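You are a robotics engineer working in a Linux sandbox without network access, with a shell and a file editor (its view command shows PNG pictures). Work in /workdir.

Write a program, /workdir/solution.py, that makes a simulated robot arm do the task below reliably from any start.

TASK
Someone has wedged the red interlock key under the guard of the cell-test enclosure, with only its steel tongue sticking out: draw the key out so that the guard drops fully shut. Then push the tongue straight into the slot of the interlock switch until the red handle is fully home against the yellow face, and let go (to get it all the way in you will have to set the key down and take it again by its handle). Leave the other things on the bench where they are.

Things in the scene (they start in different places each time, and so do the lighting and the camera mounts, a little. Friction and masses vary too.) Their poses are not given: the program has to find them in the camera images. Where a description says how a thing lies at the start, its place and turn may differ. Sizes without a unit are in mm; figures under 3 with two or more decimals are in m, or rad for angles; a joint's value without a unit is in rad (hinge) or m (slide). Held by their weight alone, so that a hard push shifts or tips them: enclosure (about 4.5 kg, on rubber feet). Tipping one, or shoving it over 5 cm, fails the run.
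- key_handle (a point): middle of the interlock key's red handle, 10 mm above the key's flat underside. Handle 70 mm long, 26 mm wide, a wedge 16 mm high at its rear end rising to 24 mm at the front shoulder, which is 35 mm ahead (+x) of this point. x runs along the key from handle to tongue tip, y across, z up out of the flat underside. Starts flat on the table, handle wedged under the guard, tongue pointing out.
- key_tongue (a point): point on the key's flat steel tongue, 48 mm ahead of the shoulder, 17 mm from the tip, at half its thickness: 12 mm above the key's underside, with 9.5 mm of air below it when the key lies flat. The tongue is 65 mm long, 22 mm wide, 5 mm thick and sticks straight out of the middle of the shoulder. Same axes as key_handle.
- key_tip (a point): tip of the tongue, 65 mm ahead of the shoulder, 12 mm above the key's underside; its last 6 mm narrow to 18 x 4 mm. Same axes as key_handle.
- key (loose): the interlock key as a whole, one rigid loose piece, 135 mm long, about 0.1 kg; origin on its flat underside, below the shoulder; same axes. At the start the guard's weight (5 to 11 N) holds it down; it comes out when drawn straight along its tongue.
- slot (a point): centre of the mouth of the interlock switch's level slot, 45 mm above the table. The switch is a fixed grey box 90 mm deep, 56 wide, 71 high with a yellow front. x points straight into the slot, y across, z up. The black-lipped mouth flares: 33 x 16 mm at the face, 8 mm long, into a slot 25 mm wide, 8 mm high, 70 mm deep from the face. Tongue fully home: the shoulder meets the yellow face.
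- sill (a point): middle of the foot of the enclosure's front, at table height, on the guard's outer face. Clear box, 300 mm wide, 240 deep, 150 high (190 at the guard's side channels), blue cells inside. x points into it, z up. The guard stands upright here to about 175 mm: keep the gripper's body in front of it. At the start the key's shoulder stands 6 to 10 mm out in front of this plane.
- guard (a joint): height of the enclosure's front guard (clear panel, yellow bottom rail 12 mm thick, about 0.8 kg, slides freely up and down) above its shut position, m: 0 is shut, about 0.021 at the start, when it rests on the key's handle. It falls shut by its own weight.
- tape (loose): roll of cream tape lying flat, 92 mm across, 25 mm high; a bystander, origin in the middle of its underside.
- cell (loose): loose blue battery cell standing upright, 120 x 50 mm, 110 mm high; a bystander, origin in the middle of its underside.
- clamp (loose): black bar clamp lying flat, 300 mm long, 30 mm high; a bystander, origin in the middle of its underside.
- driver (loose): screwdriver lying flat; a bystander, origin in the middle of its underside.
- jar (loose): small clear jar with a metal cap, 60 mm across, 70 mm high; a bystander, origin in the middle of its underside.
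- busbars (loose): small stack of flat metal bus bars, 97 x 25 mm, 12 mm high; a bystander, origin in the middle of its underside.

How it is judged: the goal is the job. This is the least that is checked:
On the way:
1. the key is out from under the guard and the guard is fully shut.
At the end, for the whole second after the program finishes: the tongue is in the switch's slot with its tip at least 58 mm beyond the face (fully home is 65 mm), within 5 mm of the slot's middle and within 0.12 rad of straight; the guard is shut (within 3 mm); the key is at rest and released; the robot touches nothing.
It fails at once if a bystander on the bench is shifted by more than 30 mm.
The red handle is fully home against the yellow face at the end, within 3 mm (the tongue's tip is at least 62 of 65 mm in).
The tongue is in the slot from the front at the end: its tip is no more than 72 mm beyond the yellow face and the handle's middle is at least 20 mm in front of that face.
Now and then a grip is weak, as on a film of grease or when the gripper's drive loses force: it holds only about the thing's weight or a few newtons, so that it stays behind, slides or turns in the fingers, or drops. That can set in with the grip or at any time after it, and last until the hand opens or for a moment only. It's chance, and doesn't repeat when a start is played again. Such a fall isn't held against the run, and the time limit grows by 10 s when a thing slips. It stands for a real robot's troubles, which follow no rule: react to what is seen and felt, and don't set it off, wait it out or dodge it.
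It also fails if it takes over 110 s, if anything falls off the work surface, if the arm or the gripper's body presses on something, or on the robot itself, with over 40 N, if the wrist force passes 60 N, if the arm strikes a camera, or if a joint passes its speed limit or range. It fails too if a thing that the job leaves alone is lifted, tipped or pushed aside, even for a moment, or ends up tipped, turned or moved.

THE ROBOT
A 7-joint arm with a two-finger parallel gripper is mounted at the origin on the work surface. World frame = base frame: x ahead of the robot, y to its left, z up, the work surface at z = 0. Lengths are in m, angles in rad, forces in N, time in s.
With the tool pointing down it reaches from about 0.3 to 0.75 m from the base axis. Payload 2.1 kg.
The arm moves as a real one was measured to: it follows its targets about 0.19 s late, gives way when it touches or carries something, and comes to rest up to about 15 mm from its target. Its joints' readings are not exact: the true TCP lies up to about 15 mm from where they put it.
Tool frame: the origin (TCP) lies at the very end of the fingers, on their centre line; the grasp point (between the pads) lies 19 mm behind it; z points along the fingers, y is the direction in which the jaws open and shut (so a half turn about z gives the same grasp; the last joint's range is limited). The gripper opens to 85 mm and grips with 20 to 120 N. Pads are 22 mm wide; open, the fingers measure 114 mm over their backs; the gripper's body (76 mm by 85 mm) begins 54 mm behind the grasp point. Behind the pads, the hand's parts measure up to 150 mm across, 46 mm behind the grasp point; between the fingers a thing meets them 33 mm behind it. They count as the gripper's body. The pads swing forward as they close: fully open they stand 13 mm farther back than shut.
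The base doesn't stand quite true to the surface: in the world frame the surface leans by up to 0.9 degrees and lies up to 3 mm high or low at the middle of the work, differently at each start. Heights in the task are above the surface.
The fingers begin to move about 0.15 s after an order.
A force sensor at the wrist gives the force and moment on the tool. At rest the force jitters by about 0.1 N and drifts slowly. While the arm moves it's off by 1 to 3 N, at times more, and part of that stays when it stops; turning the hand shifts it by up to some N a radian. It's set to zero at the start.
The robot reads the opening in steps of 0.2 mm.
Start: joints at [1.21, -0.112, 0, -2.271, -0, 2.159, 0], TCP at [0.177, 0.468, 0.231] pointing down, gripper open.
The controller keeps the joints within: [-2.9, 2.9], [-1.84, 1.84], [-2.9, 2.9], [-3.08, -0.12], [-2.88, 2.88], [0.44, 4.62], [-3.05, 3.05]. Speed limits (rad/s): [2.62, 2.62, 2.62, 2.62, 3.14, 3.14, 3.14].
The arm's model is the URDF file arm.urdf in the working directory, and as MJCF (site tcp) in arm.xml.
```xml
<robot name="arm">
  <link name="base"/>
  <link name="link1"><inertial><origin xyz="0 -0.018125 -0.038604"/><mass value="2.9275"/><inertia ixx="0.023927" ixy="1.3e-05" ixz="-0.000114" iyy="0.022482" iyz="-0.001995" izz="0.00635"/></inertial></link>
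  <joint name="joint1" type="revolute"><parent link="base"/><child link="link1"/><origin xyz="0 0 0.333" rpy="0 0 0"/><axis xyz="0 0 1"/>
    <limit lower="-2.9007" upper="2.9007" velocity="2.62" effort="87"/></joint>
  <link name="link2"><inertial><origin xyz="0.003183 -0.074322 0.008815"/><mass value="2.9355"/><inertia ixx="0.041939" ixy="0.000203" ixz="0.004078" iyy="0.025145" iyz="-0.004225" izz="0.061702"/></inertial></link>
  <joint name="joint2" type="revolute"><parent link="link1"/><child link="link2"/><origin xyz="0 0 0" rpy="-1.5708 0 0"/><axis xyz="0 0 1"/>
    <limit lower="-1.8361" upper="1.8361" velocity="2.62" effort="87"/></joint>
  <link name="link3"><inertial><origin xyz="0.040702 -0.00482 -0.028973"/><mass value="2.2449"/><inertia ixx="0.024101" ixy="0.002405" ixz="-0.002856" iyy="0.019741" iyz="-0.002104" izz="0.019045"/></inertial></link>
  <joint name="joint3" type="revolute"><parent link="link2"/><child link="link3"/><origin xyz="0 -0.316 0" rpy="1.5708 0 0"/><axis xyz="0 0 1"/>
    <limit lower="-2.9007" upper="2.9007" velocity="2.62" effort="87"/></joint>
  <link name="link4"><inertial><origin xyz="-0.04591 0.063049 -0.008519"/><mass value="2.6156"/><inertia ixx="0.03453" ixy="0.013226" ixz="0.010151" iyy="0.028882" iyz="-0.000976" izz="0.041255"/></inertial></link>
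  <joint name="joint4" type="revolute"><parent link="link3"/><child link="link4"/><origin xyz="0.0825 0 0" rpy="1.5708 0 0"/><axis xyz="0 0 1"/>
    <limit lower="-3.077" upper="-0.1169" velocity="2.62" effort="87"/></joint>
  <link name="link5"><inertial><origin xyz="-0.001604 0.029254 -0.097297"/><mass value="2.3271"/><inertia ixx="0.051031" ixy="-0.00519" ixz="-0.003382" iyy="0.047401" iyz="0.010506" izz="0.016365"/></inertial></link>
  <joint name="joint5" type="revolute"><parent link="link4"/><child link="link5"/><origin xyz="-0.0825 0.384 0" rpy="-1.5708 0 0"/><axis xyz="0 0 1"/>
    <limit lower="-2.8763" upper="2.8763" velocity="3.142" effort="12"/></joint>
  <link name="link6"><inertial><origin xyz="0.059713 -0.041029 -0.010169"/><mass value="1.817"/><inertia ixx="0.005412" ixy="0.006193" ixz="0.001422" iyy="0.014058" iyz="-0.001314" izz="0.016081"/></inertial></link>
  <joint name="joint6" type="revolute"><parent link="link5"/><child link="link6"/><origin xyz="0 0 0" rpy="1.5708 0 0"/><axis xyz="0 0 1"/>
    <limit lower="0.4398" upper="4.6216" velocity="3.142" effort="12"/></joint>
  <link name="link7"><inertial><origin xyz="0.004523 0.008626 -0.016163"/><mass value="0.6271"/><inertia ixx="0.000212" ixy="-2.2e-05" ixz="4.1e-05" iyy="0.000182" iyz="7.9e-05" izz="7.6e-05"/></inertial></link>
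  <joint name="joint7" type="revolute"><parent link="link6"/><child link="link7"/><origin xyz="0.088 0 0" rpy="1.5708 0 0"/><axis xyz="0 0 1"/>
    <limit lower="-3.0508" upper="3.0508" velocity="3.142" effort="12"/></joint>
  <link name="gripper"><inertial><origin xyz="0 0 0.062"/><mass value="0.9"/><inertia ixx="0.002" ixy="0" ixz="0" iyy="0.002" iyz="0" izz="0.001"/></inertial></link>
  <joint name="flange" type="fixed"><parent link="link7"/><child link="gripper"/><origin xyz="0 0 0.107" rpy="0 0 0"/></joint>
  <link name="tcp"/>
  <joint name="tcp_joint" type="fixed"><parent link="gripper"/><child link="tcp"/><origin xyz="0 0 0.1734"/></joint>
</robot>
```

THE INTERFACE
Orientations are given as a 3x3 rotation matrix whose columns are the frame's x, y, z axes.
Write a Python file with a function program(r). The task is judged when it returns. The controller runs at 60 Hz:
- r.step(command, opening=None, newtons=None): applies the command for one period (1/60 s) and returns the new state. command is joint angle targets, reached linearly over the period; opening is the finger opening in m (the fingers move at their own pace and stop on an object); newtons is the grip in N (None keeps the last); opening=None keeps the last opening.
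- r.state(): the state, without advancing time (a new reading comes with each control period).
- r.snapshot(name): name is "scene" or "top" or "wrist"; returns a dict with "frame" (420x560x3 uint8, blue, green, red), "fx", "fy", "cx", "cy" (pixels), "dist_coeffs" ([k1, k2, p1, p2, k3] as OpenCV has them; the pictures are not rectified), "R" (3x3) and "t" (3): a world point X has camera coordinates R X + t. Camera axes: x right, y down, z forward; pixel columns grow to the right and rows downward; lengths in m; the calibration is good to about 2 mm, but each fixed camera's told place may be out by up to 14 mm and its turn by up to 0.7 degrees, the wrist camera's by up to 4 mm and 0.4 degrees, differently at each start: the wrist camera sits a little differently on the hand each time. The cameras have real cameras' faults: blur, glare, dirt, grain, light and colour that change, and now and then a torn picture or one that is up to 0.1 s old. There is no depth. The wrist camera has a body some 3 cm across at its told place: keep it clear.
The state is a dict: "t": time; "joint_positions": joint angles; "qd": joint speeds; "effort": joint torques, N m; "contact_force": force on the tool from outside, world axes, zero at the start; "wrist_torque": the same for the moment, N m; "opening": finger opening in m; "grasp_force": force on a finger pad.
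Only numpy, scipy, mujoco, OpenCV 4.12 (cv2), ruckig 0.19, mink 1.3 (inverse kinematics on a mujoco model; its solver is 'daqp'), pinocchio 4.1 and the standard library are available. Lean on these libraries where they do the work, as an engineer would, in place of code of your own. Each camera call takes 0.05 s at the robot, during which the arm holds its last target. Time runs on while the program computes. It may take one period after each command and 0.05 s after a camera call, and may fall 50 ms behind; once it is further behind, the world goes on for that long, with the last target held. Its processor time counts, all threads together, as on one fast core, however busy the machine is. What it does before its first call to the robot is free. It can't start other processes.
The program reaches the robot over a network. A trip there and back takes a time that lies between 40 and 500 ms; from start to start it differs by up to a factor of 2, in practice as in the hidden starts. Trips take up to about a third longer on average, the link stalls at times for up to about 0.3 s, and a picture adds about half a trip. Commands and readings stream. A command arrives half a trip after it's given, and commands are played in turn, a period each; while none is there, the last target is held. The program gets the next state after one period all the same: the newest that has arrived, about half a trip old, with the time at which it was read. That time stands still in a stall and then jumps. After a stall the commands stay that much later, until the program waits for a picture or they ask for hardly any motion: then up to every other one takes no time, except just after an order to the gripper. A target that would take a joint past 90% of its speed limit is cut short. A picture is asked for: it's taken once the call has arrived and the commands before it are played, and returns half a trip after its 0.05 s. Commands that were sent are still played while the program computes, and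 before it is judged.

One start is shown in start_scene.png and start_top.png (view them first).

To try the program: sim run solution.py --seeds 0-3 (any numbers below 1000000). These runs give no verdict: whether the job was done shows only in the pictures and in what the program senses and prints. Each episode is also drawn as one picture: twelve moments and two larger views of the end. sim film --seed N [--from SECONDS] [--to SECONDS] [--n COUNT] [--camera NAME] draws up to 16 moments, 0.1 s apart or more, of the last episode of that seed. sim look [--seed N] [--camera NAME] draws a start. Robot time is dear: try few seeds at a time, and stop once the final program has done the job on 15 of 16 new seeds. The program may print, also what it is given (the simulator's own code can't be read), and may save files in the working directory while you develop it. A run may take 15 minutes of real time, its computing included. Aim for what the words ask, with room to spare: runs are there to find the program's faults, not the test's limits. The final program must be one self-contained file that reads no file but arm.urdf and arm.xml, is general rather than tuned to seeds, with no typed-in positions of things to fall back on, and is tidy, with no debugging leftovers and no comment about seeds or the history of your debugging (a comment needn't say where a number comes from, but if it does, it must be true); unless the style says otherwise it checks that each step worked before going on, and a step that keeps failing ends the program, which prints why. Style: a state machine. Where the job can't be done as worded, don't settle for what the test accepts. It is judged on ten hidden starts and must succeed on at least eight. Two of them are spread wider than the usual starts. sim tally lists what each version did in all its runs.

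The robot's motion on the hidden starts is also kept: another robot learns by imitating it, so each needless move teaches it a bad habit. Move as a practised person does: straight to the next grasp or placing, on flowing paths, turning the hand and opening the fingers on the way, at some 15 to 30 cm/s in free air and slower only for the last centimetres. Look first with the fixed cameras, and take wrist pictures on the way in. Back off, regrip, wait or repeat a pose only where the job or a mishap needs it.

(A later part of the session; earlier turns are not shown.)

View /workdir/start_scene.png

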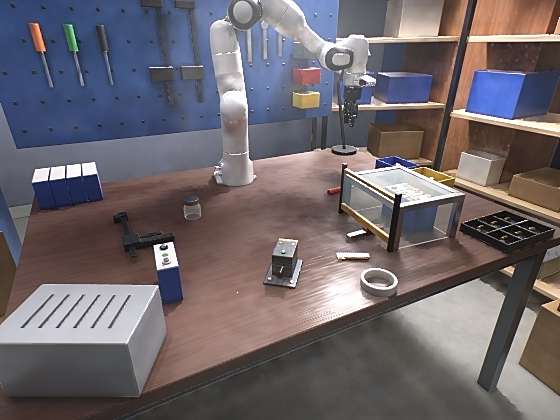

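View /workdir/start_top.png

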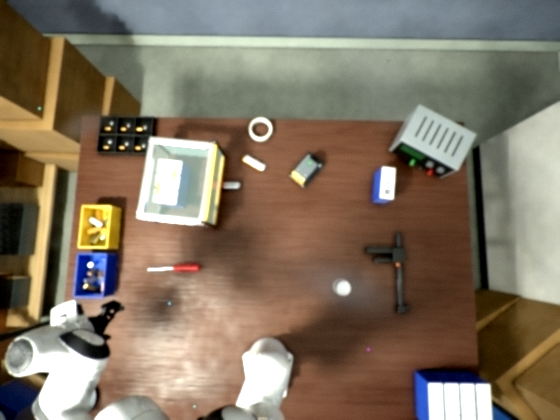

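```bash
cd /workdir; cat > solution.py <<'E'
"""Draw the interlock key from under the guard and push it home into the switch.

The key is drawn out by its tongue, set down in front of the switch, taken again by
its handle and pushed in. The fixed cameras give the rough layout, the wrist camera
the exact poses. Job is the state machine; each of its states returns the next one.

A pose is (x, y, z, yaw, pitch) in the arm's own frame, in m and rad. The hand's yaw
points to its camera's side, so that the camera looks down on the key's tongue.
"""
from collections import Counter
from itertools import product
from typing import NamedTuple

import cv2
import mink
import mujoco
import numpy as np
import ruckig
from scipy.optimize import least_squares
from scipy.spatial.transform import Rotation

cv2.setNumThreads(1)

X, Y, Z, YAW, PITCH, ROLL, SWIVEL = range(7)
PERIOD = 1 / 60
TIME_LIMIT = 110

# The key, measured from its underside below the shoulder.
TIP, REAR = 0.065, -0.070
TONGUE_WIDTH, HANDLE_WIDTH = 0.022, 0.026
SLOT_LIFT = 0.033  # raises the tongue of a lying key to the slot

TONGUE_GRASP, HANDLE_GRASP = 0.048, -0.025
TONGUE_PITCH = 0.08  # leans the gripper's body away from the guard
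GRIP = 80
KEY_WEIGHT = 1.0
FAST, BRISK, SLOW, CREEP = 0.30, 0.20, 0.08, 0.05


class Failure(Exception):
    """The job can't be finished; the message says why."""


# ------------------------------------------------------------------ poses

def rotation(pose):
    cy, sy, cp, sp = np.cos(pose[YAW]), np.sin(pose[YAW]), np.cos(pose[PITCH]), np.sin(pose[PITCH])
    return np.array([[cy * cp, -sy, cy * sp], [sy * cp, cy, sy * sp], [-sp, 0, cp]])


def moved(pose, ahead=0.0, left=0.0, up=0.0, turn=0.0, pitch=None):
    """The pose shifted along its heading, across it and upward, then turned."""
    c, s = np.cos(pose[YAW]), np.sin(pose[YAW])
    out = pose[:5] + np.array([ahead * c - left * s, ahead * s + left * c, up, turn, 0])
    if pitch is not None:
        out[PITCH] = pitch
    return out


def offset(frame, pose):
    """(ahead, left, up, turn) that moves frame onto pose."""
    c, s = np.cos(frame[YAW]), np.sin(frame[YAW])
    dx, dy, dz, turn = pose[:4] - frame[:4]
    return np.array([c * dx + s * dy, c * dy - s * dx, dz, (turn + np.pi) % (2 * np.pi) - np.pi])


def heading(pose):
    return np.array([np.cos(pose[YAW]), np.sin(pose[YAW]), 0])


# ------------------------------------------------------------------ shapes

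GREY, STEEL, RED, YELLOW, GREEN, DARK = range(6)


class Block:
    """A box of one colour, in mm, whose top may slope along x."""

    # Corner number = 4 * (x end) + 2 * (y end) + (z end); faces run anticlockwise.
    FACES = np.array([(0, 1, 3, 2), (4, 6, 7, 5), (0, 4, 5, 1), (2, 3, 7, 6), (0, 2, 6, 4), (1, 5, 7, 3)])

    def __init__(self, colour, xs, ys, zs, rear_top=None, joined=False):
        """joined: the +x face lies against another block and is never seen."""
        self.colour = colour
        self.corners = np.array(list(product(xs, ys, zs))) / 1000
        if rear_top is not None:
            self.corners[[1, 3], Z] = rear_top / 1000
        a, b, c, _ = self.corners[self.FACES.T]
        normals = np.cross(b - a, c - a)
        self.normals = normals / np.linalg.norm(normals, axis=1, keepdims=True)
        self.levels = (self.normals * a).sum(1)
        self.showing = np.array([True, not joined, True, True, True, True])
        sides = {(face[k - 1], face[k]): i for i, face in enumerate(self.FACES) for k in range(4)}
        self.edges = self.corners[np.array(list(sides))]
        self.edge_faces = np.array([(i, sides[edge[::-1]]) for edge, i in sides.items()])

    def outline(self, eye):
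        """The edges of the silhouette seen from eye, running anticlockwise."""
        inside, outside = ((self.normals @ eye > self.levels) & self.showing)[self.edge_faces.T]
        return self.edges[inside & ~outside]

    def hides(self, points, eye, beyond=False):
        """Which sight lines meet the block before their points (or anywhere, if beyond)."""
        rate = self.normals @ (points - eye).T + 1e-12
        reach = (self.levels - 1e-4 - self.normals @ eye)[:, None] / rate
        enter = np.where(rate < 0, reach, -np.inf).max(0)
        leave = np.where(rate > 0, reach, np.inf).min(0)
        return (enter < leave) & (beyond | (enter < 1))


class Shape:
    """Blocks whose outlines are looked for in a picture.

    say weighs the colours, clear blocks hide nothing, and skip marks points that show no edge.
    """

    def __init__(self, blocks, say, clear=(), skip=None):
        self.solid, self.blocks, self.say, self.skip = blocks, [*blocks, *clear], say, skip
        self.colours = np.array([block.colour for block in self.blocks])
        self.middle = np.mean([block.corners for block in blocks], axis=(0, 1))

    def samples(self, pose, eye, density, screens=()):
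        """Visible outline points, their directions and colours; screens are (shape, pose) in the way."""
        turn = rotation(pose)
        own_eye = (eye - pose[:3]) @ turn
        outlines = [block.outline(own_eye) for block in self.blocks]
        a, b = np.vstack(outlines).transpose(1, 0, 2)
        sight = (a - own_eye) / np.linalg.norm(a - own_eye, axis=1, keepdims=True)
        apparent = np.linalg.norm(b - a - sight * ((b - a) * sight).sum(1, keepdims=True), axis=1)
        # Short edges get more than their share: they alone fix the place along the long ones.
        counts = np.rint(density * np.sqrt(1000 * apparent) * (apparent > 0.003)).astype(int)
        edge = np.repeat(np.arange(len(a)), counts)
        share = (np.arange(len(edge)) - (np.cumsum(counts) - counts)[edge] + 0.5) / counts[edge]
        tangents = (b - a)[edge]
        points = a[edge] + share[:, None] * tangents
        owners = np.repeat(np.arange(len(outlines)), [len(o) for o in outlines])[edge]
        colours = self.colours[owners]

        seen = ~self.skip(*(1000 * points.T)) if self.skip else np.ones(len(points), bool)
        for i, block in enumerate(self.solid):
            seen &= (owners == i) | ~block.hides(points, own_eye, colours == block.colour)
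        for shape, place in screens:
            local = (np.vstack([points @ turn.T + pose[:3], eye]) - place[:3]) @ rotation(place)
            for block in shape.solid:
                seen &= ~block.hides(local[:-1], local[-1])
        return points[seen], tangents[seen], colours[seen]


def tongue_root(x, y, z):
    """Here the steel mirrors the handle."""
    return (np.abs(x) < 0.01) & (np.abs(y) < 11.1) & (np.abs(z - 12) < 3)


KEY_BLOCKS = [Block(STEEL, (0, 59), (-11, 11), (9.5, 14.5)), Block(STEEL, (58, 65), (-9, 9), (10, 14)),
              Block(RED, (-70, 0), (-13, 13), (0, 24), rear_top=16)]
KEY = Shape(KEY_BLOCKS, {STEEL: 2, RED: 1}, skip=tongue_root)
HELD_KEY = Shape(KEY_BLOCKS, {STEEL: 3, RED: 1}, skip=lambda x, y, z: tongue_root(x, y, z) | (x < -8))
HANDLE = Shape(KEY_BLOCKS[2:], {RED: 1})
TONGUE = Shape([Block(STEEL, (0, 65), (-11, 11), (9.5, 14.5))], {STEEL: 1})

# The switch, from the table below the middle of its face: front, body, lamp and base plate.
SWITCH = Shape([Block(YELLOW, (0, 8), (-28, 28), (6, 71), joined=True), Block(GREY, (8, 90), (-28, 28), (6, 71)),
                Block(GREEN, (63, 73), (-5, 5), (71, 74))], {YELLOW: 2, GREY: 2, GREEN: 1},
               clear=[Block(GREY, (0, 124), (-40, 40), (0, 6))],
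               skip=lambda x, y, z: (z < 6.1) & (np.abs(y) < 29) & (x < 91))
STRIP = Shape([Block(YELLOW, (0, 8), (-28, 28), (70.8, 71))], {YELLOW: 1})  # the top of its yellow front

# The enclosure, from its sill, with the guard resting on the key.
GUARD = Shape([Block(YELLOW, (0, 12), (-140, 140), zs) for zs in ((21, 42), (165, 176))], {YELLOW: 1})
ENCLOSURE = Shape(GUARD.blocks + [Block(DARK, (-2, 12), ys, (0, 190)) for ys in ((-151, -140), (140, 151))],
                  {YELLOW: 3, DARK: 2, GREY: 2}, clear=[Block(GREY, (12, 253), (-150, 150), (0, 150))])


# ------------------------------------------------------------------ vision

class View:
    """A rectified picture with one map for each colour of the shapes."""

    def __init__(self, shot):
        border = 20
        lens = np.array([[shot["fx"], 0, shot["cx"]], [0, shot["fy"], shot["cy"]], [0, 0, 1]])
        pinhole = lens + [[0, 0, border], [0, 0, border], [0, 0, 0]]
        self.eye = -np.array(shot["R"]).T @ shot["t"]
        self.matrix = pinhole @ shot["R"]

        frame = np.ascontiguousarray(shot["frame"])
        ring = np.array([[1, 1, 1], [1, 0, 1], [1, 1, 1]], np.uint8)
        frame = np.clip(frame, cv2.erode(frame, ring), cv2.dilate(frame, ring))  # removes stuck pixels
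        width, height = frame.shape[1] + 2 * border, frame.shape[0] + 2 * border
        grid = cv2.initUndistortRectifyMap(lens, np.array(shot["dist_coeffs"]), None, pinhole,
                                           (width, height), cv2.CV_32FC1)
        self.image = cv2.remap(frame.astype(np.float32), *grid, cv2.INTER_LINEAR, borderMode=cv2.BORDER_REPLICATE)
        self.valid = cv2.remap(np.ones(frame.shape[:2], np.uint8), *grid, cv2.INTER_NEAREST)

        b, g, r = cv2.split(cv2.GaussianBlur(self.image, (0, 0), 0.8))
        bench = np.s_[height // 3:2 * height // 3:3, width // 4:3 * width // 4:3]
        total = b + g + r
        total += 4 + 0.1 * np.median(total[bench])
        # The maps are scaled so that a step of 1 is a clear edge, also in a washed-out picture.
        vivid = np.float32(np.clip(np.median((r - g)[bench] / total[bench]) / 0.11, 0.35, 1))
        red, self.yellow, green = np.stack([r - g, np.minimum(r, g) - b, g - np.maximum(r, b)]) / (total * vivid)
        light = np.log(total) / vivid
        self.maps = np.stack([-red / 0.04, light / 0.8 - red / 0.06, red / 0.08,
                              self.yellow / 0.06 + light / 0.8, green / 0.04, -light / 0.3])

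    def project(self, points):
        p = (points - self.eye) @ self.matrix.T
        return p[..., :2] / np.maximum(p[..., 2:], 1e-3)

    def place(self, pose, points, tangents):
        """Pixels and outward normals of outline samples."""
        turn = rotation(pose)
        world = points @ turn.T + pose[:3]
        pixels = self.project(world)
        along = self.project(world + 0.01 * tangents @ turn.T) - pixels
        along /= np.linalg.norm(along, axis=1, keepdims=True) + 1e-12
        return pixels, along[:, ::-1] * (-1, 1)

    @staticmethod
    def lookup(layer, pixels):
        return cv2.remap(layer, np.atleast_2d(pixels[..., 0]).astype(np.float32),
                         np.atleast_2d(pixels[..., 1]).astype(np.float32), cv2.INTER_NEAREST).reshape(pixels.shape[:-1])

    def scores(self, shape, pose, shifts, density, gap, screens=()):
        """How well the outline matches (-1 to 1) with the pose moved by each shift.

        Each sample compares its colour map gap pixels inside and outside the outline.
        """
        points, tangents, colours = shape.samples(pose, self.eye, density, screens)
        _, normals = self.place(pose, points, tangents)
        base = ((points @ rotation(pose).T + pose[:3] - self.eye) @ self.matrix.T).astype(np.float32)
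        step = (self.matrix @ shifts.T).astype(np.float32)
        total = np.zeros(len(shifts))
        for colour, say in shape.say.items():
            own = colours == colour
            if not own.any():
                continue
            depth = base[own, 2:] + step[2]
            u, v = (base[own, :1] + step[0]) / depth, (base[own, 1:2] + step[1]) / depth
            du, dv = (gap * normals[own].T[..., None]).astype(np.float32)
            inner, outer = (cv2.remap(self.maps[colour], u + k * du, v + k * dv, cv2.INTER_NEAREST) for k in (-1, 1))
            valid = cv2.remap(self.valid, u, v, cv2.INTER_NEAREST)
            contrast = np.clip(inner - outer, -1, 1) * valid
            total += say * contrast.sum(0) / np.maximum(valid.sum(0, dtype=np.int32), 0.7 * own.sum())
        return total / sum(shape.say.values())

    def best(self, shape, centre, reach, step, turns, density, gap, lifts=(0,), screens=()):
        """The best pose, and its score, on a grid of reach (ahead, left) about centre.

        Lifts move the shape along its sight line, which changes little but its size.
        """
        ahead, left = (step * np.arange(-round(r / step), round(r / step) + 1) for r in reach)
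        plane = np.stack(np.meshgrid(ahead, left, 0), -1).reshape(-1, 3) @ rotation(moved(centre, pitch=0)).T
        sight = centre[:3] + rotation(centre) @ shape.middle - self.eye
        shifts = np.vstack([plane + lift * sight / sight[Z] for lift in lifts])
        scores = np.array([self.scores(shape, moved(centre, turn=t), shifts, density, gap, screens) for t in turns])
        i, j = np.unravel_index(scores.argmax(), scores.shape)
        return moved(centre, turn=turns[i]) + (*shifts[j], 0, 0), scores[i, j]

    def find(self, shape, guess, reach, turn, rise, screens=()):
        """Search a wrist picture about a guess, coarsely and then finely."""
        def span(limit, step):
            return step * np.arange(-round(limit / step), round(limit / step) + 1)

        pose, _ = self.best(shape, guess, reach, 0.003, span(turn, 0.09), 0.9, 4, span(rise, 0.011), screens)
        return self.best(shape, pose, (0.003, 0.003), 0.001, span(0.06, 0.03), 1.5, 1.5,
                         span(min(rise, 0.009), 0.003), screens)

    def edges(self, pixels, normals, colours, reach):
        """Where the picture's edge lies along each normal, in pixels, and how clear it is."""
        steps = np.arange(-reach - 3, reach + 3.1, 0.5)
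        lines = (pixels[:, None] + steps[:, None] * normals[:, None]).astype(np.float32)
        rows = np.arange(len(pixels))
        profile = np.stack([cv2.remap(m, lines, None, cv2.INTER_LINEAR) for m in self.maps])[colours, rows]
        drop = (profile[:, 3:-9] - profile[:, 9:-3]) * np.exp(-0.5 * (steps[6:-6] / reach) ** 2)
        # Colour ratios lean toward the darker side, so the raw colours give the exact place.
        window = drop.argmax(1)[:, None] + np.arange(1, 12)
        raw = cv2.remap(self.image, lines, None, cv2.INTER_LINEAR)[rows[:, None], window]
        slope = np.maximum((np.diff(raw, axis=1) * (raw[:, -1:] - raw[:, :1])).sum(2), 0) ** 2 + 1e-9
        where = (slope * (steps[window[:, 1:]] - 0.25)).sum(1) / slope.sum(1)
        return where, np.clip(drop.max(1) - 0.15, 0, 1) * self.lookup(self.valid, pixels + where[:, None] * normals)

    def fit(self, shape, pose, spread, screens=(), density=3):
        """Fit the outline to the picture's edges; returns the pose and the share of it that matches.

        spread is how far each coordinate is expected to be off (0 holds it).
        """
        pose, free = np.array(pose), np.array(spread) > 0
        # Bright things bloom: the last unknown moves every edge toward its darker side.
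        prior, scale = np.r_[pose[free], 0.3], np.r_[np.array(spread)[free], 0.3]
        for reach in (4, 2.5, 2.5):
            points, tangents, colours = shape.samples(pose, self.eye, density, screens)
            if not len(points):
                return pose, 0.0
            pixels, normals = self.place(pose, points, tangents)
            where, weight = self.edges(pixels, normals, colours, reach)
            found = pixels + where[:, None] * normals
            inner, outer = (self.lookup(self.maps[DARK], found + k * normals) for k in (-3, 3))
            bloom = np.tanh(0.5 * (outer - inner))

            def misses(values):
                pose[free] = values[:-1]
                shown = self.project(points @ rotation(pose).T + pose[:3])
                return ((shown - found) * normals).sum(1) + values[-1] * bloom

            def residuals(values):
                miss = misses(values)
                softened = np.sign(miss) * np.sqrt(np.log1p((miss / 0.7) ** 2))
                return np.r_[0.5 * softened * weight, (values - prior) / scale]

            miss = misses(least_squares(residuals, np.r_[pose[free], 0.3], x_scale=scale, max_nfev=8).x)
        in_sight = self.lookup(self.valid, pixels).sum()
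        return pose, ((np.abs(miss) < 1.5) & (weight > 0.2)).sum() / max(in_sight, 0.7 * len(pixels))

    def at_height(self, shape, pose, height):
        """The pose slid along its sight line to the given height."""
        sight = pose[:3] + rotation(pose) @ shape.middle - self.eye
        return pose + (*((height - pose[Z]) * sight / sight[Z]), 0, 0)


def survey(views, shape, turns, spots):
    """Search the fixed cameras' views for a shape whose origin lies on one of the spots.

    Returns the candidates, best first, each a (pose, score) for every view: the
    cameras' errors make them disagree by some centimetres.
    """
    # Both shapes have a yellow bar above their origin, so only the yellowest spots are tried.
    bar = max(block.corners[:, Z].max() for block in shape.blocks if block.colour == YELLOW)
    centre, guesses = spots.mean(0), []
    for view in views:
        ridge = cv2.blur(cv2.morphologyEx(view.yellow, cv2.MORPH_TOPHAT, np.ones((11, 11))), (3, 3))
        hint = view.lookup(cv2.dilate(ridge, np.ones((5, 5))), view.project(spots + (0, 0, bar)))
        tried = spots[np.argsort(-hint)[:len(spots) // 5]]
        scores = np.array([view.scores(shape, np.r_[centre, turn, 0], tried - centre, 0.6, 2.2) for turn in turns])
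        peaks = scores.max(0)
        for _ in range(3):
            i = peaks.argmax()
            guess = np.r_[tried[i], turns[scores[:, i].argmax()], 0]
            peaks[np.linalg.norm(tried - tried[i], axis=1) < 0.06] = -1
            if all(np.linalg.norm((guess - other) * (1, 1, 1, 0.2, 0)) > 0.03 for other in guesses):
                guesses.append(guess)
    found = [[view.best(shape, guess, (0.045, 0.045), 0.005, (-0.09, 0, 0.09), 0.8, 2) for view in views]
             for guess in guesses]
    return sorted(found, key=lambda candidate: -sum(score for _, score in candidate))


def bench_spots(step):
    """A grid on the part of the bench that the hand can work on."""
    spots = np.mgrid[0.1:0.85:step, -0.7:0.7:step, :1].reshape(3, -1).T
    radius = np.linalg.norm(spots, axis=1)
    return spots[(radius > 0.3) & (radius < 0.85)]


def guard_height(view, sill):
    """How far the guard stands above the place that GUARD gives it, and the score of that."""
    lifts = np.arange(-0.03, 0.0121, 0.001)
    scores = view.scores(GUARD, sill, np.outer(lifts, (0, 0, 1)), 3, 1.5)
    return lifts[scores.argmax()], scores.max()


# ------------------------------------------------------------------ free space

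def clearance(points, pose, xs, half_width):
    """Distance on the bench from points to a rectangle on a pose's axis."""
    local = (points[..., :2] - pose[:2]) @ rotation(moved(pose, pitch=0))[:2, :2]
    along = np.maximum(xs[0] - local[..., 0], local[..., 0] - xs[1])
    across = np.abs(local[..., 1]) - half_width
    return np.hypot(np.maximum(along, 0), np.maximum(across, 0)) + np.minimum(np.maximum(along, across), 0)


def enclosure_gap(points, sill):
    return clearance(points, sill, (0, 0.255), 0.152)


def switch_gap(points, switch):
    return clearance(points, switch, (0, 0.124), 0.04)


def footprint(poses, *patches):
    """Bench points covered by patches (x from, x to, half width) that move with the poses."""
    local = np.array([(x, y) for x0, x1, half in patches for x in np.linspace(x0, x1, 2 + int((x1 - x0) / 0.02))
                      for y in np.linspace(-half, half, 3 + 2 * int(half / 0.02))])
    return np.array([pose[:2] + local @ rotation(moved(pose, pitch=0))[:2, :2].T for pose in poses])


class Clutter:
    """Whatever the top camera shows on the bench besides the given (shape, pose) things."""

    CELL = 0.004
    CORNER = np.array([0.0, -0.7])

    def __init__(self, view, things):
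        def above_surroundings(layer):
            levels = np.clip(128 + 10 * (layer - np.median(layer)), 0, 255).astype(np.uint8)
            return (cv2.blur(levels, (3, 3)).astype(np.float32) - cv2.medianBlur(levels, 45)) / 10

        # Bystanders are greyer or brighter than the wood, and unlike glare they have sharp outlines.
        grey, bright = above_surroundings(view.maps[GREY]), above_surroundings(-view.maps[DARK])
        sharp = cv2.morphologyEx(view.maps[DARK], cv2.MORPH_GRADIENT, np.ones((5, 5))) > 1.2
        mask = (sharp & ((grey > 1.2) | (bright > 1.5) & (grey > 0.3))).astype(np.uint8)
        for shape, pose in things:
            corners = np.vstack([block.corners for block in shape.blocks]) @ rotation(pose).T + pose[:3]
            hull = cv2.convexHull(np.rint(view.project(corners)).astype(np.int32))
            cv2.fillConvexPoly(mask, hull, 0)
            cv2.polylines(mask, [hull], True, 0, 7)
        mask = cv2.morphologyEx(mask, cv2.MORPH_OPEN, np.ones((3, 3)))
        cells = np.mgrid[:250, :350, :1].reshape(3, 250, 350).transpose(1, 2, 0) * self.CELL + (*self.CORNER, 0.02)
        self.gaps = self.CELL * cv2.distanceTransform(1 - view.lookup(mask, view.project(cells)), cv2.DIST_L2, 3)
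        self.shift = np.zeros(2)  # from the top camera's frame to the arm's

    def gap(self, points):
        cells = np.rint((points - self.shift - self.CORNER) / self.CELL).astype(int)
        return self.gaps[tuple(np.moveaxis(np.clip(cells, 0, np.array(self.gaps.shape) - 1), -1, 0))]


def lack(gaps, wanted):
    return max(wanted - gaps.min(), 0)


# ------------------------------------------------------------------ arm

class Leg(NamedTuple):
    """One stretch of a move; the opening is ordered as it begins, the force is expected while it lasts."""
    pose: np.ndarray
    speed: float
    opening: float | None = None
    force: np.ndarray | tuple = (0, 0, 0)


class Kinematics:
    """Joint angles for postures: a pose plus the hand's roll and the elbow's swivel (joint 3)."""

    LOW = np.array([-2.8, -1.75, -2.8, -3.02, -2.8, 0.55, -3.01])
    HIGH = np.array([2.8, 1.75, 2.8, -0.3, 2.8, 4.5, 3.01])
    DOWN = np.diag([-1.0, 1.0, -1.0])

    def __init__(self):
        self.model = mujoco.MjModel.from_xml_path("arm.xml")
        self.model.jnt_range[:] = np.c_[self.LOW, self.HIGH]
        self.data = mujoco.MjData(self.model)
        self.configuration = mink.Configuration(self.model)
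        self.limits = [mink.ConfigurationLimit(self.model)]
        self.hand = mink.FrameTask("tcp", "site", position_cost=10, orientation_cost=3)
        self.elbow = mink.PostureTask(self.model, cost=0)

    def posture(self, q):
        self.data.qpos[:] = q
        mujoco.mj_kinematics(self.model, self.data)
        turn = Rotation.from_matrix(self.data.site_xmat[0].reshape(3, 3) @ self.DOWN)
        return self.unwound(np.r_[self.data.site_xpos[0], turn.as_euler("ZYX"), q[2]])

    @staticmethod
    def unwound(posture):
        """The same posture with its yaw on the turn that the last joint covers."""
        highest = np.arctan2(posture[Y], posture[X]) + 1.0
        posture[YAW] = highest - (highest - posture[YAW]) % (2 * np.pi)
        return posture

    def joints(self, posture, q, rounds=1, roll_cost=3, swivel_cost=1):
        turn = Rotation.from_euler("ZYX", posture[YAW:SWIVEL]).as_matrix() @ self.DOWN
        self.hand.set_target(mink.SE3.from_rotation_and_translation(mink.SO3.from_matrix(turn), posture[:3]))
        self.hand.set_orientation_cost([roll_cost, 3, 3])
        self.elbow.set_target(np.eye(7)[2] * posture[SWIVEL])
        self.elbow.set_cost(np.eye(7)[2] * swivel_cost)
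        self.configuration.update(np.clip(q, self.LOW, self.HIGH))
        for _ in range(rounds):
            step = mink.solve_ik(self.configuration, [self.hand, self.elbow], 1.0, "daqp",
                                 damping=1e-4, limits=self.limits)
            self.configuration.integrate_inplace(step / max(1, np.abs(step).max() / 0.3), 1.0)
        return self.configuration.q.copy()

    def solve(self, pose):
        """A posture for the pose. Near the last joint's stop the elbow swings out and the hand rolls a little."""
        wanted = self.unwound(np.r_[pose[:5], 0, 0])
        bearing = np.arctan2(pose[Y], pose[X])
        last = bearing - wanted[YAW] - np.pi
        if last > self.LOW[6] + 0.25 and 0.32 < np.hypot(pose[X], pose[Y]) < 0.72:
            return wanted
        q = self.joints(wanted, [bearing, 0.4, 0, -2.2, 0, 2.6, last], 14, roll_cost=0.3, swivel_cost=0.04)
        found = self.posture(q)
        miss = np.abs(found - wanted)
        if miss[:3].max() > 0.004 or miss[YAW:ROLL].max() > 0.03 or miss[ROLL] > 0.11:
            raise Failure(f"the hand can't reach the pose {np.round(pose[:5], 3)}")
        return np.r_[wanted[:5], found[5:]]

    def dynamics(self, q):
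        """The inertia and the Jacobians of the flange and of the TCP's position."""
        model, data = self.model, self.data
        data.qpos[:] = q
        mujoco.mj_forward(model, data)
        inertia, flange, tcp = np.zeros((7, 7)), np.zeros((6, 7)), np.zeros((3, 7))
        for row, unit in zip(inertia, np.eye(7)):
            mujoco.mj_mulM(model, data, row, unit)
        mujoco.mj_jacBody(model, data, flange[:3], flange[3:], model.body("gripper").id)
        mujoco.mj_jacSite(model, data, tcp, None, 0)
        return inertia, flange, tcp


class Arm:
    """Flowing moves of a soft arm: targets are set off by what its springs need to follow the path."""

    # Springs and dampers at the joints and at the flange, and the joints' friction and offsets.
    JOINT_SPRING, JOINT_DAMPER = np.array([40, 30, 50, 25, 35, 25, 10.0]), np.array([4, 6, 5, 5, 3, 2, 1.0])
    FLANGE_SPRING, FLANGE_DAMPER = np.repeat([380, 15.0], 3), np.repeat([37, 2.0], 3)
    FRICTION = 0.92 * np.array([0.45, 1.1, 0.82, 0.8, 0.87, 0.84, 0.35])
    OFFSET = np.array([-0.2, -0.4, -0.15, -0.13, 0, 0.03, 0.02])
    LEAD = 0.7  # share of the lag that is made up for
    METRIC = np.array([1, 1, 1, 0.2, 0.3, 0.5, 0.25])  # m of path for each unit of a posture's coordinates
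    ACCELERATION, JERK = 0.6, 5.0

    def __init__(self, robot, kinematics):
        self.robot, self.kinematics = robot, kinematics
        self.state = robot.state()
        self.q = np.array(self.state["joint_positions"])
        self.goal = kinematics.posture(self.q)
        self.speed, self.acceleration, self.sliding = np.zeros((3, 7))
        self.bias = self.OFFSET.copy()
        self.force, self.load = np.zeros(3), 0.0
        self.stiffness = np.diag(self.JOINT_SPRING)
        self.delay = 0.5  # from giving a command to reading its effect
        self.opening = None

    @property
    def pose(self):
        return self.kinematics.posture(self.state["joint_positions"])[:5]

    def tick(self, goal, force=(0, 0, 0)):
        """One period toward a posture, exerting force on the surroundings."""
        q = self.kinematics.joints(goal, self.q + self.speed * PERIOD)
        speed = (q - self.q) / PERIOD
        self.acceleration += 0.4 * ((speed - self.speed) / PERIOD - self.acceleration)
        self.sliding = np.clip(self.sliding + np.clip((q - self.q) / 0.001, -0.25, 0.25), -1, 1)
        self.force += 0.15 * (np.add(force, (0, 0, self.load)) - self.force)
        self.goal, self.q, self.speed = goal, q, speed

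        inertia, flange, tcp = self.kinematics.dynamics(q)
        self.stiffness = np.diag(self.JOINT_SPRING) + flange.T * self.FLANGE_SPRING @ flange
        damping = np.diag(self.JOINT_DAMPER) + flange.T * self.FLANGE_DAMPER @ flange
        torque = (self.LEAD * (damping @ speed + inertia @ self.acceleration)
                  + self.FRICTION * self.sliding + self.bias + tcp.T @ self.force)
        target = np.clip(q + np.linalg.solve(self.stiffness, torque),
                         Kinematics.LOW - 0.035, Kinematics.HIGH + 0.035)
        self.state = self.robot.step(target, self.opening, GRIP)

    def hold(self, seconds, force=(0, 0, 0), until=None):
        """Stay put; returns whether `until` came true in that time."""
        for _ in range(round(seconds / PERIOD)):
            self.tick(self.goal, force)
            if until and until():
                return True
        return False

    def profile(self, length, speed):
        """A jerk-limited run along a length, and the time it takes to get up to speed."""
        request, run = ruckig.InputParameter(1), ruckig.Trajectory(1)
        request.current_position, request.target_position = [0.0], [length]
        request.max_velocity, request.max_acceleration, request.max_jerk = [speed], [self.ACCELERATION], [self.JERK]
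        ruckig.Ruckig(1).calculate(request, run)
        return run, min(run.duration / 2, speed / self.ACCELERATION + self.ACCELERATION / self.JERK)

    def move(self, *legs, abort=None):
        """Run through the legs, each speeding up as the one before slows down, which rounds the corners.

        Brakes and returns False as soon as abort() is true.
        """
        origin = previous = self.goal
        plan, end, last_ramp = [], 0.0, 0.0
        for leg in legs:
            stop = self.kinematics.solve(leg.pose)
            length = max(np.linalg.norm((stop - previous) * self.METRIC), 1e-6)
            run, ramp = self.profile(length, leg.speed)
            start = end - min(ramp, last_ramp)
            plan.append((leg, start, run, (stop - previous) / length))
            previous, end, last_ramp = stop, start + run.duration, ramp

        clock, pace, aborted = 0.0, 1.0, False
        while clock < end and pace > 0:
            clock += pace * PERIOD
            goal, force = origin.copy(), (0, 0, 0)
            for leg, start, run, direction in plan:
                if clock > start:
                    goal += direction * run.at_time(min(clock - start, run.duration))[0][0]
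                    force = leg.force
                    if leg.opening is not None and not aborted:
                        self.opening = leg.opening
            self.tick(goal, force)
            aborted = aborted or bool(abort and abort())
            pace -= aborted * PERIOD / 0.25
        return not aborted

    def look(self, camera):
        """Take a picture; its round trip also tells the link's delay."""
        before = self.robot.state()["t"]
        shot = self.robot.snapshot(camera)
        self.state = self.robot.state()
        self.delay = min(self.delay, 0.1 + (self.state["t"] - before) / 1.5)
        return View(shot)

    def trim(self):
        """Learn from where the arm has come to rest in free air."""
        error = self.q - self.state["joint_positions"]
        self.bias = self.OFFSET + np.clip(self.bias - self.OFFSET + 0.7 * self.stiffness @ error, -1, 1)

    def relax(self):
        """Make the place where contact holds the hand its goal."""
        self.q = np.array(self.state["joint_positions"])
        self.goal = self.kinematics.posture(self.q)
        self.speed, self.acceleration, self.sliding = np.zeros((3, 7))

    def close_on(self, width):
        """Shut the fingers; returns whether they stopped on something of that width."""
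        self.opening = 0.0
        self.hold(self.delay + 1.2, until=lambda: self.state["grasp_force"] > 0.4 * GRIP and self.holds(width)
                  or self.state["opening"] < width - 0.006)
        return self.holds(width)

    def holds(self, width):
        return abs(self.state["opening"] - width) < 0.0035

    def let_go(self, opening):
        """Open the fingers. They lag their order by less than the arm's next move takes to get under way."""
        self.opening, self.load = opening, 0.0
        self.hold(0.25)


# ------------------------------------------------------------------ the job

class Job:
    TRIES = 5

    def __init__(self, arm):
        self.arm = arm
        self.visits = Counter()
        self.trouble = "no reason noted"
        # Where things are thought to be.
        self.sill = self.switch = self.key = None
        self.switch_guesses, self.key_guesses = [], []
        self.clutter = self.guard_reference = None
        self.grasp = None  # offset from the key to the hand that holds it
        self.registered = self.switch_seen = self.guard_shut = False
        self.blocked = 0

    def run(self):
        state = self.survey_bench
        while state:
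            self.visits[state.__name__] += 1
            if self.visits[state.__name__] > self.TRIES + (state == self.find_key) * self.TRIES:
                raise Failure(f"{state.__name__} keeps failing: {self.trouble}")
            if self.arm.state["t"] > TIME_LIMIT + 10 * (self.visits["recover"] > 0):
                raise Failure(f"out of time before {state.__name__}: {self.trouble}")
            state = state()

    def report(self, trouble, state):
        self.trouble = trouble
        print(f"{self.arm.state['t']:.1f} s: {trouble}")
        return state

    # -- states

    def survey_bench(self):
        """Find the enclosure, the key and the switch with the fixed cameras."""
        views = top, scene = [self.arm.look(camera) for camera in ("top", "scene")]
        sills = survey(views, ENCLOSURE, np.arange(0, np.pi, 0.09), bench_spots(0.011))[0]
        if sum(score for _, score in sills) < 0.8:
            return self.report("the enclosure is not to be seen", self.survey_bench)
        top_sill, scene_sill = (view.fit(ENCLOSURE, pose, (0.01, 0.01, 0, 0.1, 0), density=1.5)[0]
                                for view, (pose, _) in zip(views, sills))
        tongues = [view.best(TONGUE, moved(sill, -0.008, turn=np.pi), (0.012, 0.12), 0.002, (-0.1, 0, 0.1), 1.5, 2)
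                   for view, sill in zip(views, (top_sill, scene_sill))]
        self.sill = top_sill
        self.key = tongues[0][0]
        if tongues[0][1] < tongues[1][1] - 0.2:
            self.key = moved(top_sill, *offset(scene_sill, tongues[1][0]))
        self.key[YAW] = self.sill[YAW] - np.pi

        scene_sill, _ = scene.fit(ENCLOSURE, scene_sill, (0.03, 0.03, 0.02, 0.1, 0), density=1.5)
        self.guard_reference = scene_sill, *guard_height(scene, scene_sill)

        spots = bench_spots(0.007)
        spots = spots[(enclosure_gap(spots, top_sill) > 0.06) & ((spots - top_sill[:3]) @ heading(top_sill) < 0)]
        candidates = survey(views, SWITCH, np.arange(-2.2, 1.3, 0.16), spots)
        (top_switch, top_score), (_, scene_score) = candidates[0]
        self.switch, _ = top.fit(SWITCH, top_switch, (0.01, 0.01, 0, 0.1, 0), density=1.5)
        self.switch_guesses = [max(candidate, key=lambda seen: seen[1])[0] for candidate in candidates]
        self.clutter = Clutter(top, [(ENCLOSURE, top_sill), (KEY, self.key), (SWITCH, self.switch)])
        if top_score < 0.6 or top_score + scene_score < 1.1:
            return self.report("the fixed cameras leave the switch in doubt", self.find_switch)
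        return self.find_key

    def find_switch(self):
        """Look for the switch from above with the wrist camera."""
        guess = self.switch_guesses.pop(0) if self.switch_guesses else self.switch
        spot = moved(guess, 0.045)
        spot[YAW] = np.arctan2(spot[Y], spot[X]) - 1.2
        spot = moved(spot, -0.02, up=0.2)
        self.arm.move(*self.way_to(spot))
        view = self.arm.look("wrist")
        pose, score = view.best(SWITCH, guess, (0.08, 0.08), 0.004, np.arange(-1.2, 1.21, 0.1), 0.8, 5)
        pose, _ = view.find(STRIP, pose, (0.01, 0.01), 0.1, 0.02)
        pose, match = view.fit(STRIP, pose, (0.01, 0.01, 0.01, 0.1, 0))
        if score < 0.4 or match < 0.7:
            return self.report("the switch is not where it seemed to be", self.find_switch)
        self.switch, self.switch_seen = pose, True
        return self.find_key

    def find_key(self):
        """Locate the lying key with the wrist camera, and the switch too if the key is in front of it."""
        arm = self.arm
        lost = bool(self.key_guesses)
        guess = self.key_guesses.pop(0) if lost else self.key
        if enclosure_gap(moved(guess, REAR), self.sill) < 0.03:
            spot = moved(guess, TIP + 0.025, -0.005, 0.10, pitch=TONGUE_PITCH)
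        elif lost:
            spot = moved(guess, 0, -0.005, 0.13, pitch=0)
        else:
            ahead = max(0.02, -offset(self.switch, guess)[X] - 0.08) if self.staged(guess) else 0.02
            spot = moved(guess, ahead, -0.005, 0.07, pitch=0)
        arm.move(*self.way_to(spot, 0.085 if lost or not self.registered else 0.065))
        arm.hold(0.1)
        view = arm.look("wrist")
        arm.trim()

        screens = [] if self.guard_shut else [(ENCLOSURE, self.sill)]
        if lost:
            key, _ = view.find(KEY, guess, (0.075, 0.075), 1.2, 0, screens)
        elif not self.registered:
            key, _ = view.find(KEY, guess, (0.04, 0.04), 0.2, 0.02,
                               [(ENCLOSURE, self.sill)])
            screens = [(ENCLOSURE, self.sill + (*(key - guess)[:3], 0, 0))]
        else:
            key, _ = view.find(KEY, guess, (0.03, 0.02), 0.2, 0.01, screens)
        key, match = view.fit(KEY, key, (0.01, 0.01, 0.01, 0.1, 0), screens)
        if match < 0.55:
            if not self.key_guesses:
                self.key_guesses = [self.key] if self.registered else []
            return self.report("the key is not to be seen", self.find_key)
        self.key_guesses = []
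        if not self.registered:
            self.register(key - guess)
        self.key = key

        if not self.guard_shut and enclosure_gap(moved(key, REAR), self.sill) < 0.004:
            return self.take_tongue
        if not self.guard_shut and not self.check_guard():
            return self.report("the guard stays open though the key is out", self.find_key)
        if not self.staged(key):
            return self.take_tongue
        if not self.sight_switch(view):
            self.switch_guesses = []
            return self.take_handle if self.switch_seen else self.report("the switch is not in view", self.find_switch)
        return self.take_handle

    def take_tongue(self):
        hand = moved(self.key, TONGUE_GRASP, up=0.003, pitch=TONGUE_PITCH)
        if not self.take(hand, TONGUE_WIDTH):
            return self.report("the fingers missed the tongue", self.recover)
        return self.draw_key

    def draw_key(self):
        """Draw the key out, carry on to the front of the switch and set it down there."""
        arm, start = self.arm, self.key
        drawn, place, route = self.plan_draw()
        legs = [Leg(self.hand_for(pose, TONGUE_PITCH), speed) for pose, speed in route]
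        if drawn is not start:
            pull = (drawn - start)[:3] / np.linalg.norm((drawn - start)[:3])
            free = start + 0.75 * (drawn - start)
            legs[:0] = [Leg(self.hand_for(free, TONGUE_PITCH), SLOW, force=5 * pull),
                        Leg(self.hand_for(drawn, TONGUE_PITCH), SLOW)]
        arm.load = KEY_WEIGHT
        kept = arm.move(*legs, abort=lambda: self.lost_hold(TONGUE_WIDTH))
        if kept:
            arm.load = 0.0
            arm.hold(0.15)
            arm.let_go(0.036)
            self.guard_shut = self.check_guard()
            self.key = place
            return self.find_key
        self.key_guesses = [moved(self.key, up=start[Z] - self.key[Z]), start]
        return self.report("the tongue slipped out of the fingers", self.recover)

    def take_handle(self):
        if not self.take(moved(self.key, HANDLE_GRASP, up=0.004), HANDLE_WIDTH):
            return self.report("the fingers missed the handle", self.recover)
        return self.line_up

    def line_up(self):
        """Bring the tip before the slot and see how the key sits in the hand."""
        arm = self.arm
        ready = moved(self.switch, -TIP - 0.010, up=SLOT_LIFT)
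        legs = [Leg(self.hand_for(ready), 0.15)]
        if self.clutter.gap(footprint(np.linspace(self.key, ready, 4), (REAR, TIP - 0.01, 0.025))).min() < 0.005:
            legs.insert(0, Leg(moved(arm.goal, up=max(ready[Z] - self.key[Z], 0)), 0.15))
        arm.load = KEY_WEIGHT
        if not arm.move(*legs, abort=lambda: self.lost_hold(HANDLE_WIDTH)):
            return self.dropped("the handle slipped out of the fingers")
        arm.hold(0.1)
        view = arm.look("wrist")
        if self.lost_hold(HANDLE_WIDTH):
            return self.dropped("the handle slipped out of the fingers")
        arm.trim()

        expected = self.key
        key, _ = view.find(HELD_KEY, expected, (0.015, 0.006), 0, 0.011)
        key, match = view.fit(HELD_KEY, key, (0.005, 0.005, 0.005, 0.03, 0.05))
        tip_drop = expected[Z] - key[Z] + TIP * np.sin(key[PITCH])
        print("line_up", offset(expected, key).round(4), key[PITCH].round(3), round(tip_drop, 4), round(match, 2))
        if match < 0.55 or abs(tip_drop) > 0.006:
            return self.report("the key has turned in the fingers", self.put_down)
        key, _ = view.fit(HELD_KEY, moved(view.at_height(HELD_KEY, key, expected[Z]), pitch=0),
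                          (0.005, 0.005, 0, 0.03, 0))
        self.grasp = offset(key, arm.pose)
        self.key = key
        switch, match = view.fit(STRIP, self.switch, (0.002, 0.002, 0, 0.01, 0))
        print("  strip", offset(self.switch, switch).round(4), round(match, 2), "key", offset(switch, key).round(4))
        if match > 0.8:
            self.switch = switch
        return self.push_in

    def push_in(self):
        """Push the key along the slot until the shoulder stops it."""
        arm = self.arm
        along = heading(self.switch)
        home = self.hand_for(moved(self.switch, up=SLOT_LIFT))
        tare = np.array(arm.state["contact_force"])

        def resistance():
            return (tare - arm.state["contact_force"]) @ along

        def short():
            return offset(arm.pose, home)[X]

        legs = [Leg(moved(home, 0.004), CREEP, force=1.5 * along)]
        if short() > TIP:
            legs.insert(0, Leg(moved(home, -TIP - 0.003), CREEP))
        arm.move(*legs, abort=lambda: resistance() > 12 or not arm.holds(HANDLE_WIDTH))
        for push in (4, 10, 16):
            arm.hold(arm.delay + 0.2, force=push * along)
            print("push", push, round(short(), 4), round(resistance(), 1), offset(home, arm.pose).round(4))
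            if short() < 0.0015 or short() > TIP - 0.015 or not arm.holds(HANDLE_WIDTH):
                break
        self.key = self.held_key()
        if short() > TIP - 0.015 and arm.holds(HANDLE_WIDTH):
            self.blocked += 1
            return self.report("the tip missed the slot", self.put_down)
        return self.release

    def release(self):
        """Let go, draw back and look whether the handle is home."""
        arm = self.arm
        arm.relax()
        arm.let_go(0.05)
        arm.hold(0.1)
        spot = moved(self.switch, -0.095, -0.005, 0.10)
        arm.move(Leg(moved(arm.goal, -0.01, up=0.035, pitch=0), 0.15), Leg(spot, BRISK, 0.065))
        return self.inspect

    def inspect(self):
        arm = self.arm
        arm.hold(0.1)
        view = arm.look("wrist")
        arm.trim()
        switch, match = view.fit(STRIP, self.switch, (0.003, 0.003, 0, 0.01, 0))
        if match > 0.8:
            self.switch = switch
        screens = [(SWITCH, self.switch)]
        seated = moved(self.switch, up=SLOT_LIFT)
        key, _ = view.best(HANDLE, moved(seated, -0.026), (0.03, 0.003), 0.001, (-0.04, 0, 0.04), 2, 2, screens=screens)
        key, match = view.fit(HANDLE, key, (0.005, 0.005, 0.001, 0.05, 0.04), screens)
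        gap = -offset(seated, key)[X]
        print("inspect", offset(seated, key).round(4), key[PITCH].round(3), round(match, 2))
        if match < 0.6:
            if self.visits["inspect"] == self.visits["release"]:
                return self.report("the handle is not to be seen at the switch", self.inspect)
            self.visits["inspect"] = self.visits["release"]
            return self.dropped("the key has fallen out of the slot")
        if gap < 0.002:
            print(f"{arm.state['t']:.1f} s: done, the guard is shut and the key is home")
            return None
        self.key = moved(key, pitch=0)
        return self.report(f"the handle stands {1000 * gap:.0f} mm short of home", self.retake_handle)

    def retake_handle(self):
        """Take the handle of a key that is stuck part of the way in."""
        if not self.take(moved(self.key, HANDLE_GRASP - 0.005, up=0.004), HANDLE_WIDTH):
            return self.report("the fingers missed the handle", self.release)
        self.arm.load = KEY_WEIGHT
        return self.push_in

    def put_down(self):
        """Lay the key down before the switch, to take it afresh."""
        place = self.staging_place()
        back = moved(self.switch, offset(self.switch, place)[X], up=SLOT_LIFT)
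        self.arm.move(Leg(self.hand_for(back), SLOW), Leg(self.hand_for(place), SLOW))
        self.arm.hold(0.15)
        self.key = place
        self.key_guesses = [place]
        return self.recover

    def recover(self):
        """Open the hand, which also ends a weak grip, and go and look for the key."""
        self.arm.let_go(0.044)
        return self.find_key

    # -- steps shared by the states

    def dropped(self, trouble):
        self.key = moved(self.key, up=self.switch[Z] - self.key[Z], pitch=0)
        self.key_guesses = [self.key]
        return self.report(trouble, self.recover)

    def hand_for(self, key, pitch=0.0):
        return moved(key, *self.grasp, pitch=pitch)

    def held_key(self):
        ahead, left, up, turn = self.grasp
        return moved(moved(self.arm.pose, turn=-turn, pitch=0), -ahead, -left, -up)

    def lost_hold(self, width):
        """Whether the key has left the fingers; until then its pose follows the hand."""
        if self.arm.holds(width):
            self.key = self.held_key()
        return not self.arm.holds(width)

    def take(self, hand, width):
        """Come down astride the key and shut the fingers on it."""
        arm = self.arm
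        arm.move(Leg(moved(hand, up=0.028), BRISK, width + 0.022), Leg(hand, SLOW))
        if not arm.close_on(width):
            return False
        self.grasp = offset(self.key, arm.pose)
        print("take", offset(hand, arm.pose).round(4), (arm.pose - hand)[PITCH].round(3), arm.state["opening"])
        return self.grasp[Z] < 0.012

    def way_to(self, spot, opening=0.085):
        """Legs to a spot for looking: up from among the things, over them if it is far, and down."""
        here = self.arm.goal[:5]
        line = np.linspace(here[:2], spot[:2], 12)
        distance = np.linalg.norm(line[-1] - line[0])
        over_enclosure = enclosure_gap(line, self.sill).min() < 0.045
        cruise = 0.235 if over_enclosure else 0.15 if distance > 0.25 else 0.0
        if distance > 0.06 and switch_gap(line, self.switch).min() < 0.04:
            cruise = max(cruise, self.switch[Z] + 0.10)
        legs = []
        if here[Z] < max(cruise - 0.02, self.key[Z] + 0.035):
            legs.append(Leg(moved(here, up=max(cruise, self.key[Z] + 0.04) - here[Z]), BRISK))
        if spot[Z] < cruise:
            legs.append(Leg(moved(spot, up=cruise - spot[Z]), FAST, opening))
        return legs + [Leg(spot, FAST if cruise else BRISK, opening)]

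    def register(self, shift):
        """Carry what the top camera showed over into the arm's frame, by the key that both have seen."""
        shift = shift * (1, 1, 1, 0, 0)
        self.sill = self.sill + shift
        self.clutter.shift = shift[:2]
        if not self.switch_seen:
            self.switch = self.switch + shift
        self.registered = True

    def staged(self, key):
        """Whether the key lies well for being lifted into the slot."""
        ahead, left, _, turn = offset(self.switch, moved(key, TIP))
        return -0.12 < ahead < -0.004 and abs(left) < 0.06 and abs(turn) < 0.5 \
            and enclosure_gap(moved(key, HANDLE_GRASP), self.sill) > 0.055

    def sight_switch(self, view):
        """Locate the switch in the view that showed the key; both stand on the same surface."""
        switch, _ = view.find(STRIP, moved(self.switch, up=self.key[Z] - self.switch[Z]), (0.03, 0.03), 0.2, 0.011)
        switch, match = view.fit(STRIP, switch, (0.01, 0.01, 0.01, 0.1, 0))
        print("sight", offset(self.switch, switch).round(4), round(match, 2), "dz", round(switch[Z] - self.key[Z], 4))
        if match < 0.75 or abs(switch[Z] - self.key[Z]) > 0.01:
            return False
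        height = 0.6 * switch[Z] + 0.4 * self.key[Z]
        self.switch, self.key = view.at_height(STRIP, switch, height), view.at_height(KEY, self.key, height)
        self.switch_seen = True
        return True

    def check_guard(self):
        """Whether the scene camera shows the guard's rails lower than at the start by the handle's height."""
        sill, start, clear = self.guard_reference
        height, score = guard_height(self.arm.look("scene"), sill)
        print("guard", round(start, 3), round(clear, 2), round(height, 3), round(score, 2))
        self.guard_shut = start - height > 0.013 and score > 0.3 * clear
        return self.guard_shut

    # -- planning

    def staging_place(self):
        """Where to lay the key: in line with the slot, as near as there is room for the fingers."""
        def cost(choice):
            standoff, left = choice
            key = moved(self.switch, -TIP - standoff, left)
            body = footprint([key], (REAR, TIP - 0.01, 0.013))
            fingers = footprint([key], (0.036, 0.06, 0.03), (-0.038, -0.012, 0.038))
            knuckles = footprint([key], (-0.045, 0.068, 0.072))
            hand = moved(key, HANDLE_GRASP)
            return (abs(standoff - 0.042) + abs(left)
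                    + 8 * lack(self.clutter.gap(np.hstack([body, fingers])), 0.012)
                    + 4 * lack(self.clutter.gap(knuckles), 0.004)
                    + 20 * lack(enclosure_gap(np.hstack([body, knuckles]), self.sill), 0.03)
                    + 20 * max(0.3 - np.hypot(hand[X], hand[Y]), 0))

        standoff, left = min(product((0.042, 0.028, 0.07), (0, -0.02, 0.02, -0.04, 0.04)), key=cost)
        return moved(self.switch, -TIP - standoff, left)

    def plan_draw(self):
        """The key's pose when clear of the guard, its place at the switch, and the (pose, speed) between."""
        start = drawn = self.key
        swept = (REAR, TIP, 0.013), (0.036, 0.06, 0.026)
        depth = offset(self.sill, moved(start, REAR))[X]
        if not self.guard_shut and depth > -0.004:
            # Straight along the tongue, unless a bystander lies in the way of the fingers.
            def cost(veer):
                way = np.linspace(start, moved(start, depth + 0.018, veer), 6)[2:]
                points = footprint(way, (0.036, TIP, 0.026))
                return abs(veer) + 8 * (lack(self.clutter.gap(points), 0.016)
                                        + lack(switch_gap(points, self.switch), 0.01))

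            drawn = moved(start, depth + 0.018, min(np.arange(-4, 5) * 0.012, key=cost))

        place = self.staging_place()
        place[YAW] = drawn[YAW] + offset(drawn, place)[YAW]
        ends = [moved(pose, TONGUE_GRASP) for pose in (drawn, place)]
        chord = (ends[1] - ends[0])[:2]
        across = np.r_[-chord[1], chord[0], 0, 0, 0] / (np.linalg.norm(chord) + 1e-9)

        def route(bulge):
            via = (ends[0] + ends[1]) / 2 + bulge * across
            hands = np.vstack([np.linspace(ends[0], via, 8), np.linspace(via, ends[1], 8)])
            points = footprint([moved(hand, -TONGUE_GRASP) for hand in hands], *swept)
            lift = 0.018
            if self.clutter.gap(points).min() < 0.012:
                lift = 0.045
            if switch_gap(points, self.switch).min() < 0.008:
                lift = 0.095
            cost = abs(bulge) + 2 * lift + 20 * lack(enclosure_gap(points[2:], self.sill), 0.012)
            return cost, lift, [moved(via, -TONGUE_GRASP)] if bulge else []

        _, lift, vias = min(map(route, np.arange(-3, 4) * 0.03), key=lambda choice: choice[0])
        raised = [moved(pose, up=lift) for pose in (drawn, *vias, place)]
        return drawn, place, [(pose, BRISK) for pose in raised] + [(moved(place, up=-0.002), SLOW)]


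def program(r):
    kinematics = Kinematics()
    arm = Arm(r, kinematics)
    try:
        Job(arm).run()
    except Failure as failure:
        print(f"giving up: {failure}")
E
cat > dev/fake.py <<'E'
"""Stand-in arm (identified springs, friction, delay) for testing the motion layer."""
import sys;sys.path.insert(0,'.')
import numpy as np,mujoco,time
from solution import *
class Fake:
    def __init__(s,fs=1.0,lag=14):
        s.m=m=mujoco.MjModel.from_xml_path('arm.xml');m.opt.timestep=1/600;m.opt.gravity[:]=0;m.opt.noslip_iterations=5
        m.dof_frictionloss[:]=fs*np.array([0.45, 1.1, 0.82, 0.8, 0.87, 0.84, 0.35])
        s.d=mujoco.MjData(m);s.d.qpos[:]=[1.21,-.112,0,-2.271,0,2.159,0];mujoco.mj_forward(m,s.d)
        s.c=[s.d.qpos.copy()]*lag;s.s=[s.read()]*lag;s.peak=0;s.log=[];s.cpeak=0
    def read(s):return dict(t=s.d.time,joint_positions=s.d.qpos.copy(),contact_force=np.zeros(3),opening=.022,grasp_force=80)
    def state(s):return s.s[0]
    def step(s,c,o=None,n=None):
        lim=np.array([2.62]*4+[3.14]*3)
        s.cpeak=max(s.cpeak,(np.abs(c-s.c[-1])*60/lim).max())
        s.c.append(c.copy());a=s.c.pop(0);b=s.c[0];m,d=s.m,s.d
        for i in range(10):
            J=np.zeros((6,7));mujoco.mj_jacBody(m,d,J[:3],J[3:],m.body('gripper').id)
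            K=np.diag(Arm.JOINT_SPRING)+J.T*np.repeat([400,15],3)@J;D=np.diag(Arm.JOINT_DAMPER)+J.T*Arm.FLANGE_DAMPER@J
            d.qfrc_applied[:]=K@(a+(b-a)*(i+1)/10-d.qpos)-D@d.qvel-Arm.OFFSET+d.qfrc_bias;mujoco.mj_step(m,d)
        s.peak=max(s.peak,(np.abs(d.qvel)/lim).max());s.s=s.s[1:]+[s.read()];return s.s[0]
if __name__=='__main__':
  np.set_printoptions(precision=1,suppress=True,linewidth=170)
  for fs,sw in [(1,(.55,-.2,-.9)),(1.2,(.62,-.3,-.25)),(.85,(.62,-.3,0)),(1,(.43,-.15,-.2)),(1,(.41,-.08,-.15)),(1,(.7,-.33,-.3)),(1,(.45,-.33,-.1)),(1,(.66,-.085,.05))]:
    f=Fake(fs);k=Kinematics();a=Arm(f,k);print(fs,sw)
    def rest(n,trim=True):
        a.hold(.55);print('  ',n,(k.posture(a.state['joint_positions'])-a.goal)[:6]*1e3,'roll,sw',a.goal[5:].round(2).tolist(),'q7 %.2f peak %.2f cmd %.2f t %.1f'%(a.q[6],f.peak,f.cpeak,f.d.time));f.peak=f.cpeak=0
        if trim:a.trim()
    key=np.array([.55,.2,0,-1.57,0]);S=np.array([*sw[:2],0,sw[2],0])
    try:
        a.move(Leg(moved(key,.09,up=.235,pitch=.08),.3),Leg(moved(key,.09,up=.1,pitch=.08),.3));rest('look')
        a.move(Leg(moved(key,.048,up=.03,pitch=.08),.2),Leg(moved(key,.048,up=.003,pitch=.08),.08));rest('grasp',False)
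        a.move(Leg(moved(key,.128,up=.003,pitch=.08),.08),Leg(moved(key,.128,up=.02,pitch=.08),.2),Leg(moved(S,-.06,up=.02,pitch=.08),.2),Leg(moved(S,-.06,up=.003,pitch=.08),.08));rest('down',False)
        a.move(Leg(moved(S,-.08,up=.07),.2));rest('look')
        a.move(Leg(moved(S,-.132,up=.03),.2),Leg(moved(S,-.132,up=.004),.08));rest('handle',False)
        a.move(Leg(moved(S,-.1,up=.037),.15));rest('ready')
        a.move(Leg(moved(S,-.025,up=.037),.05));rest('home')
    except Failure as e:print(e)
E
python dev/fake.py
```

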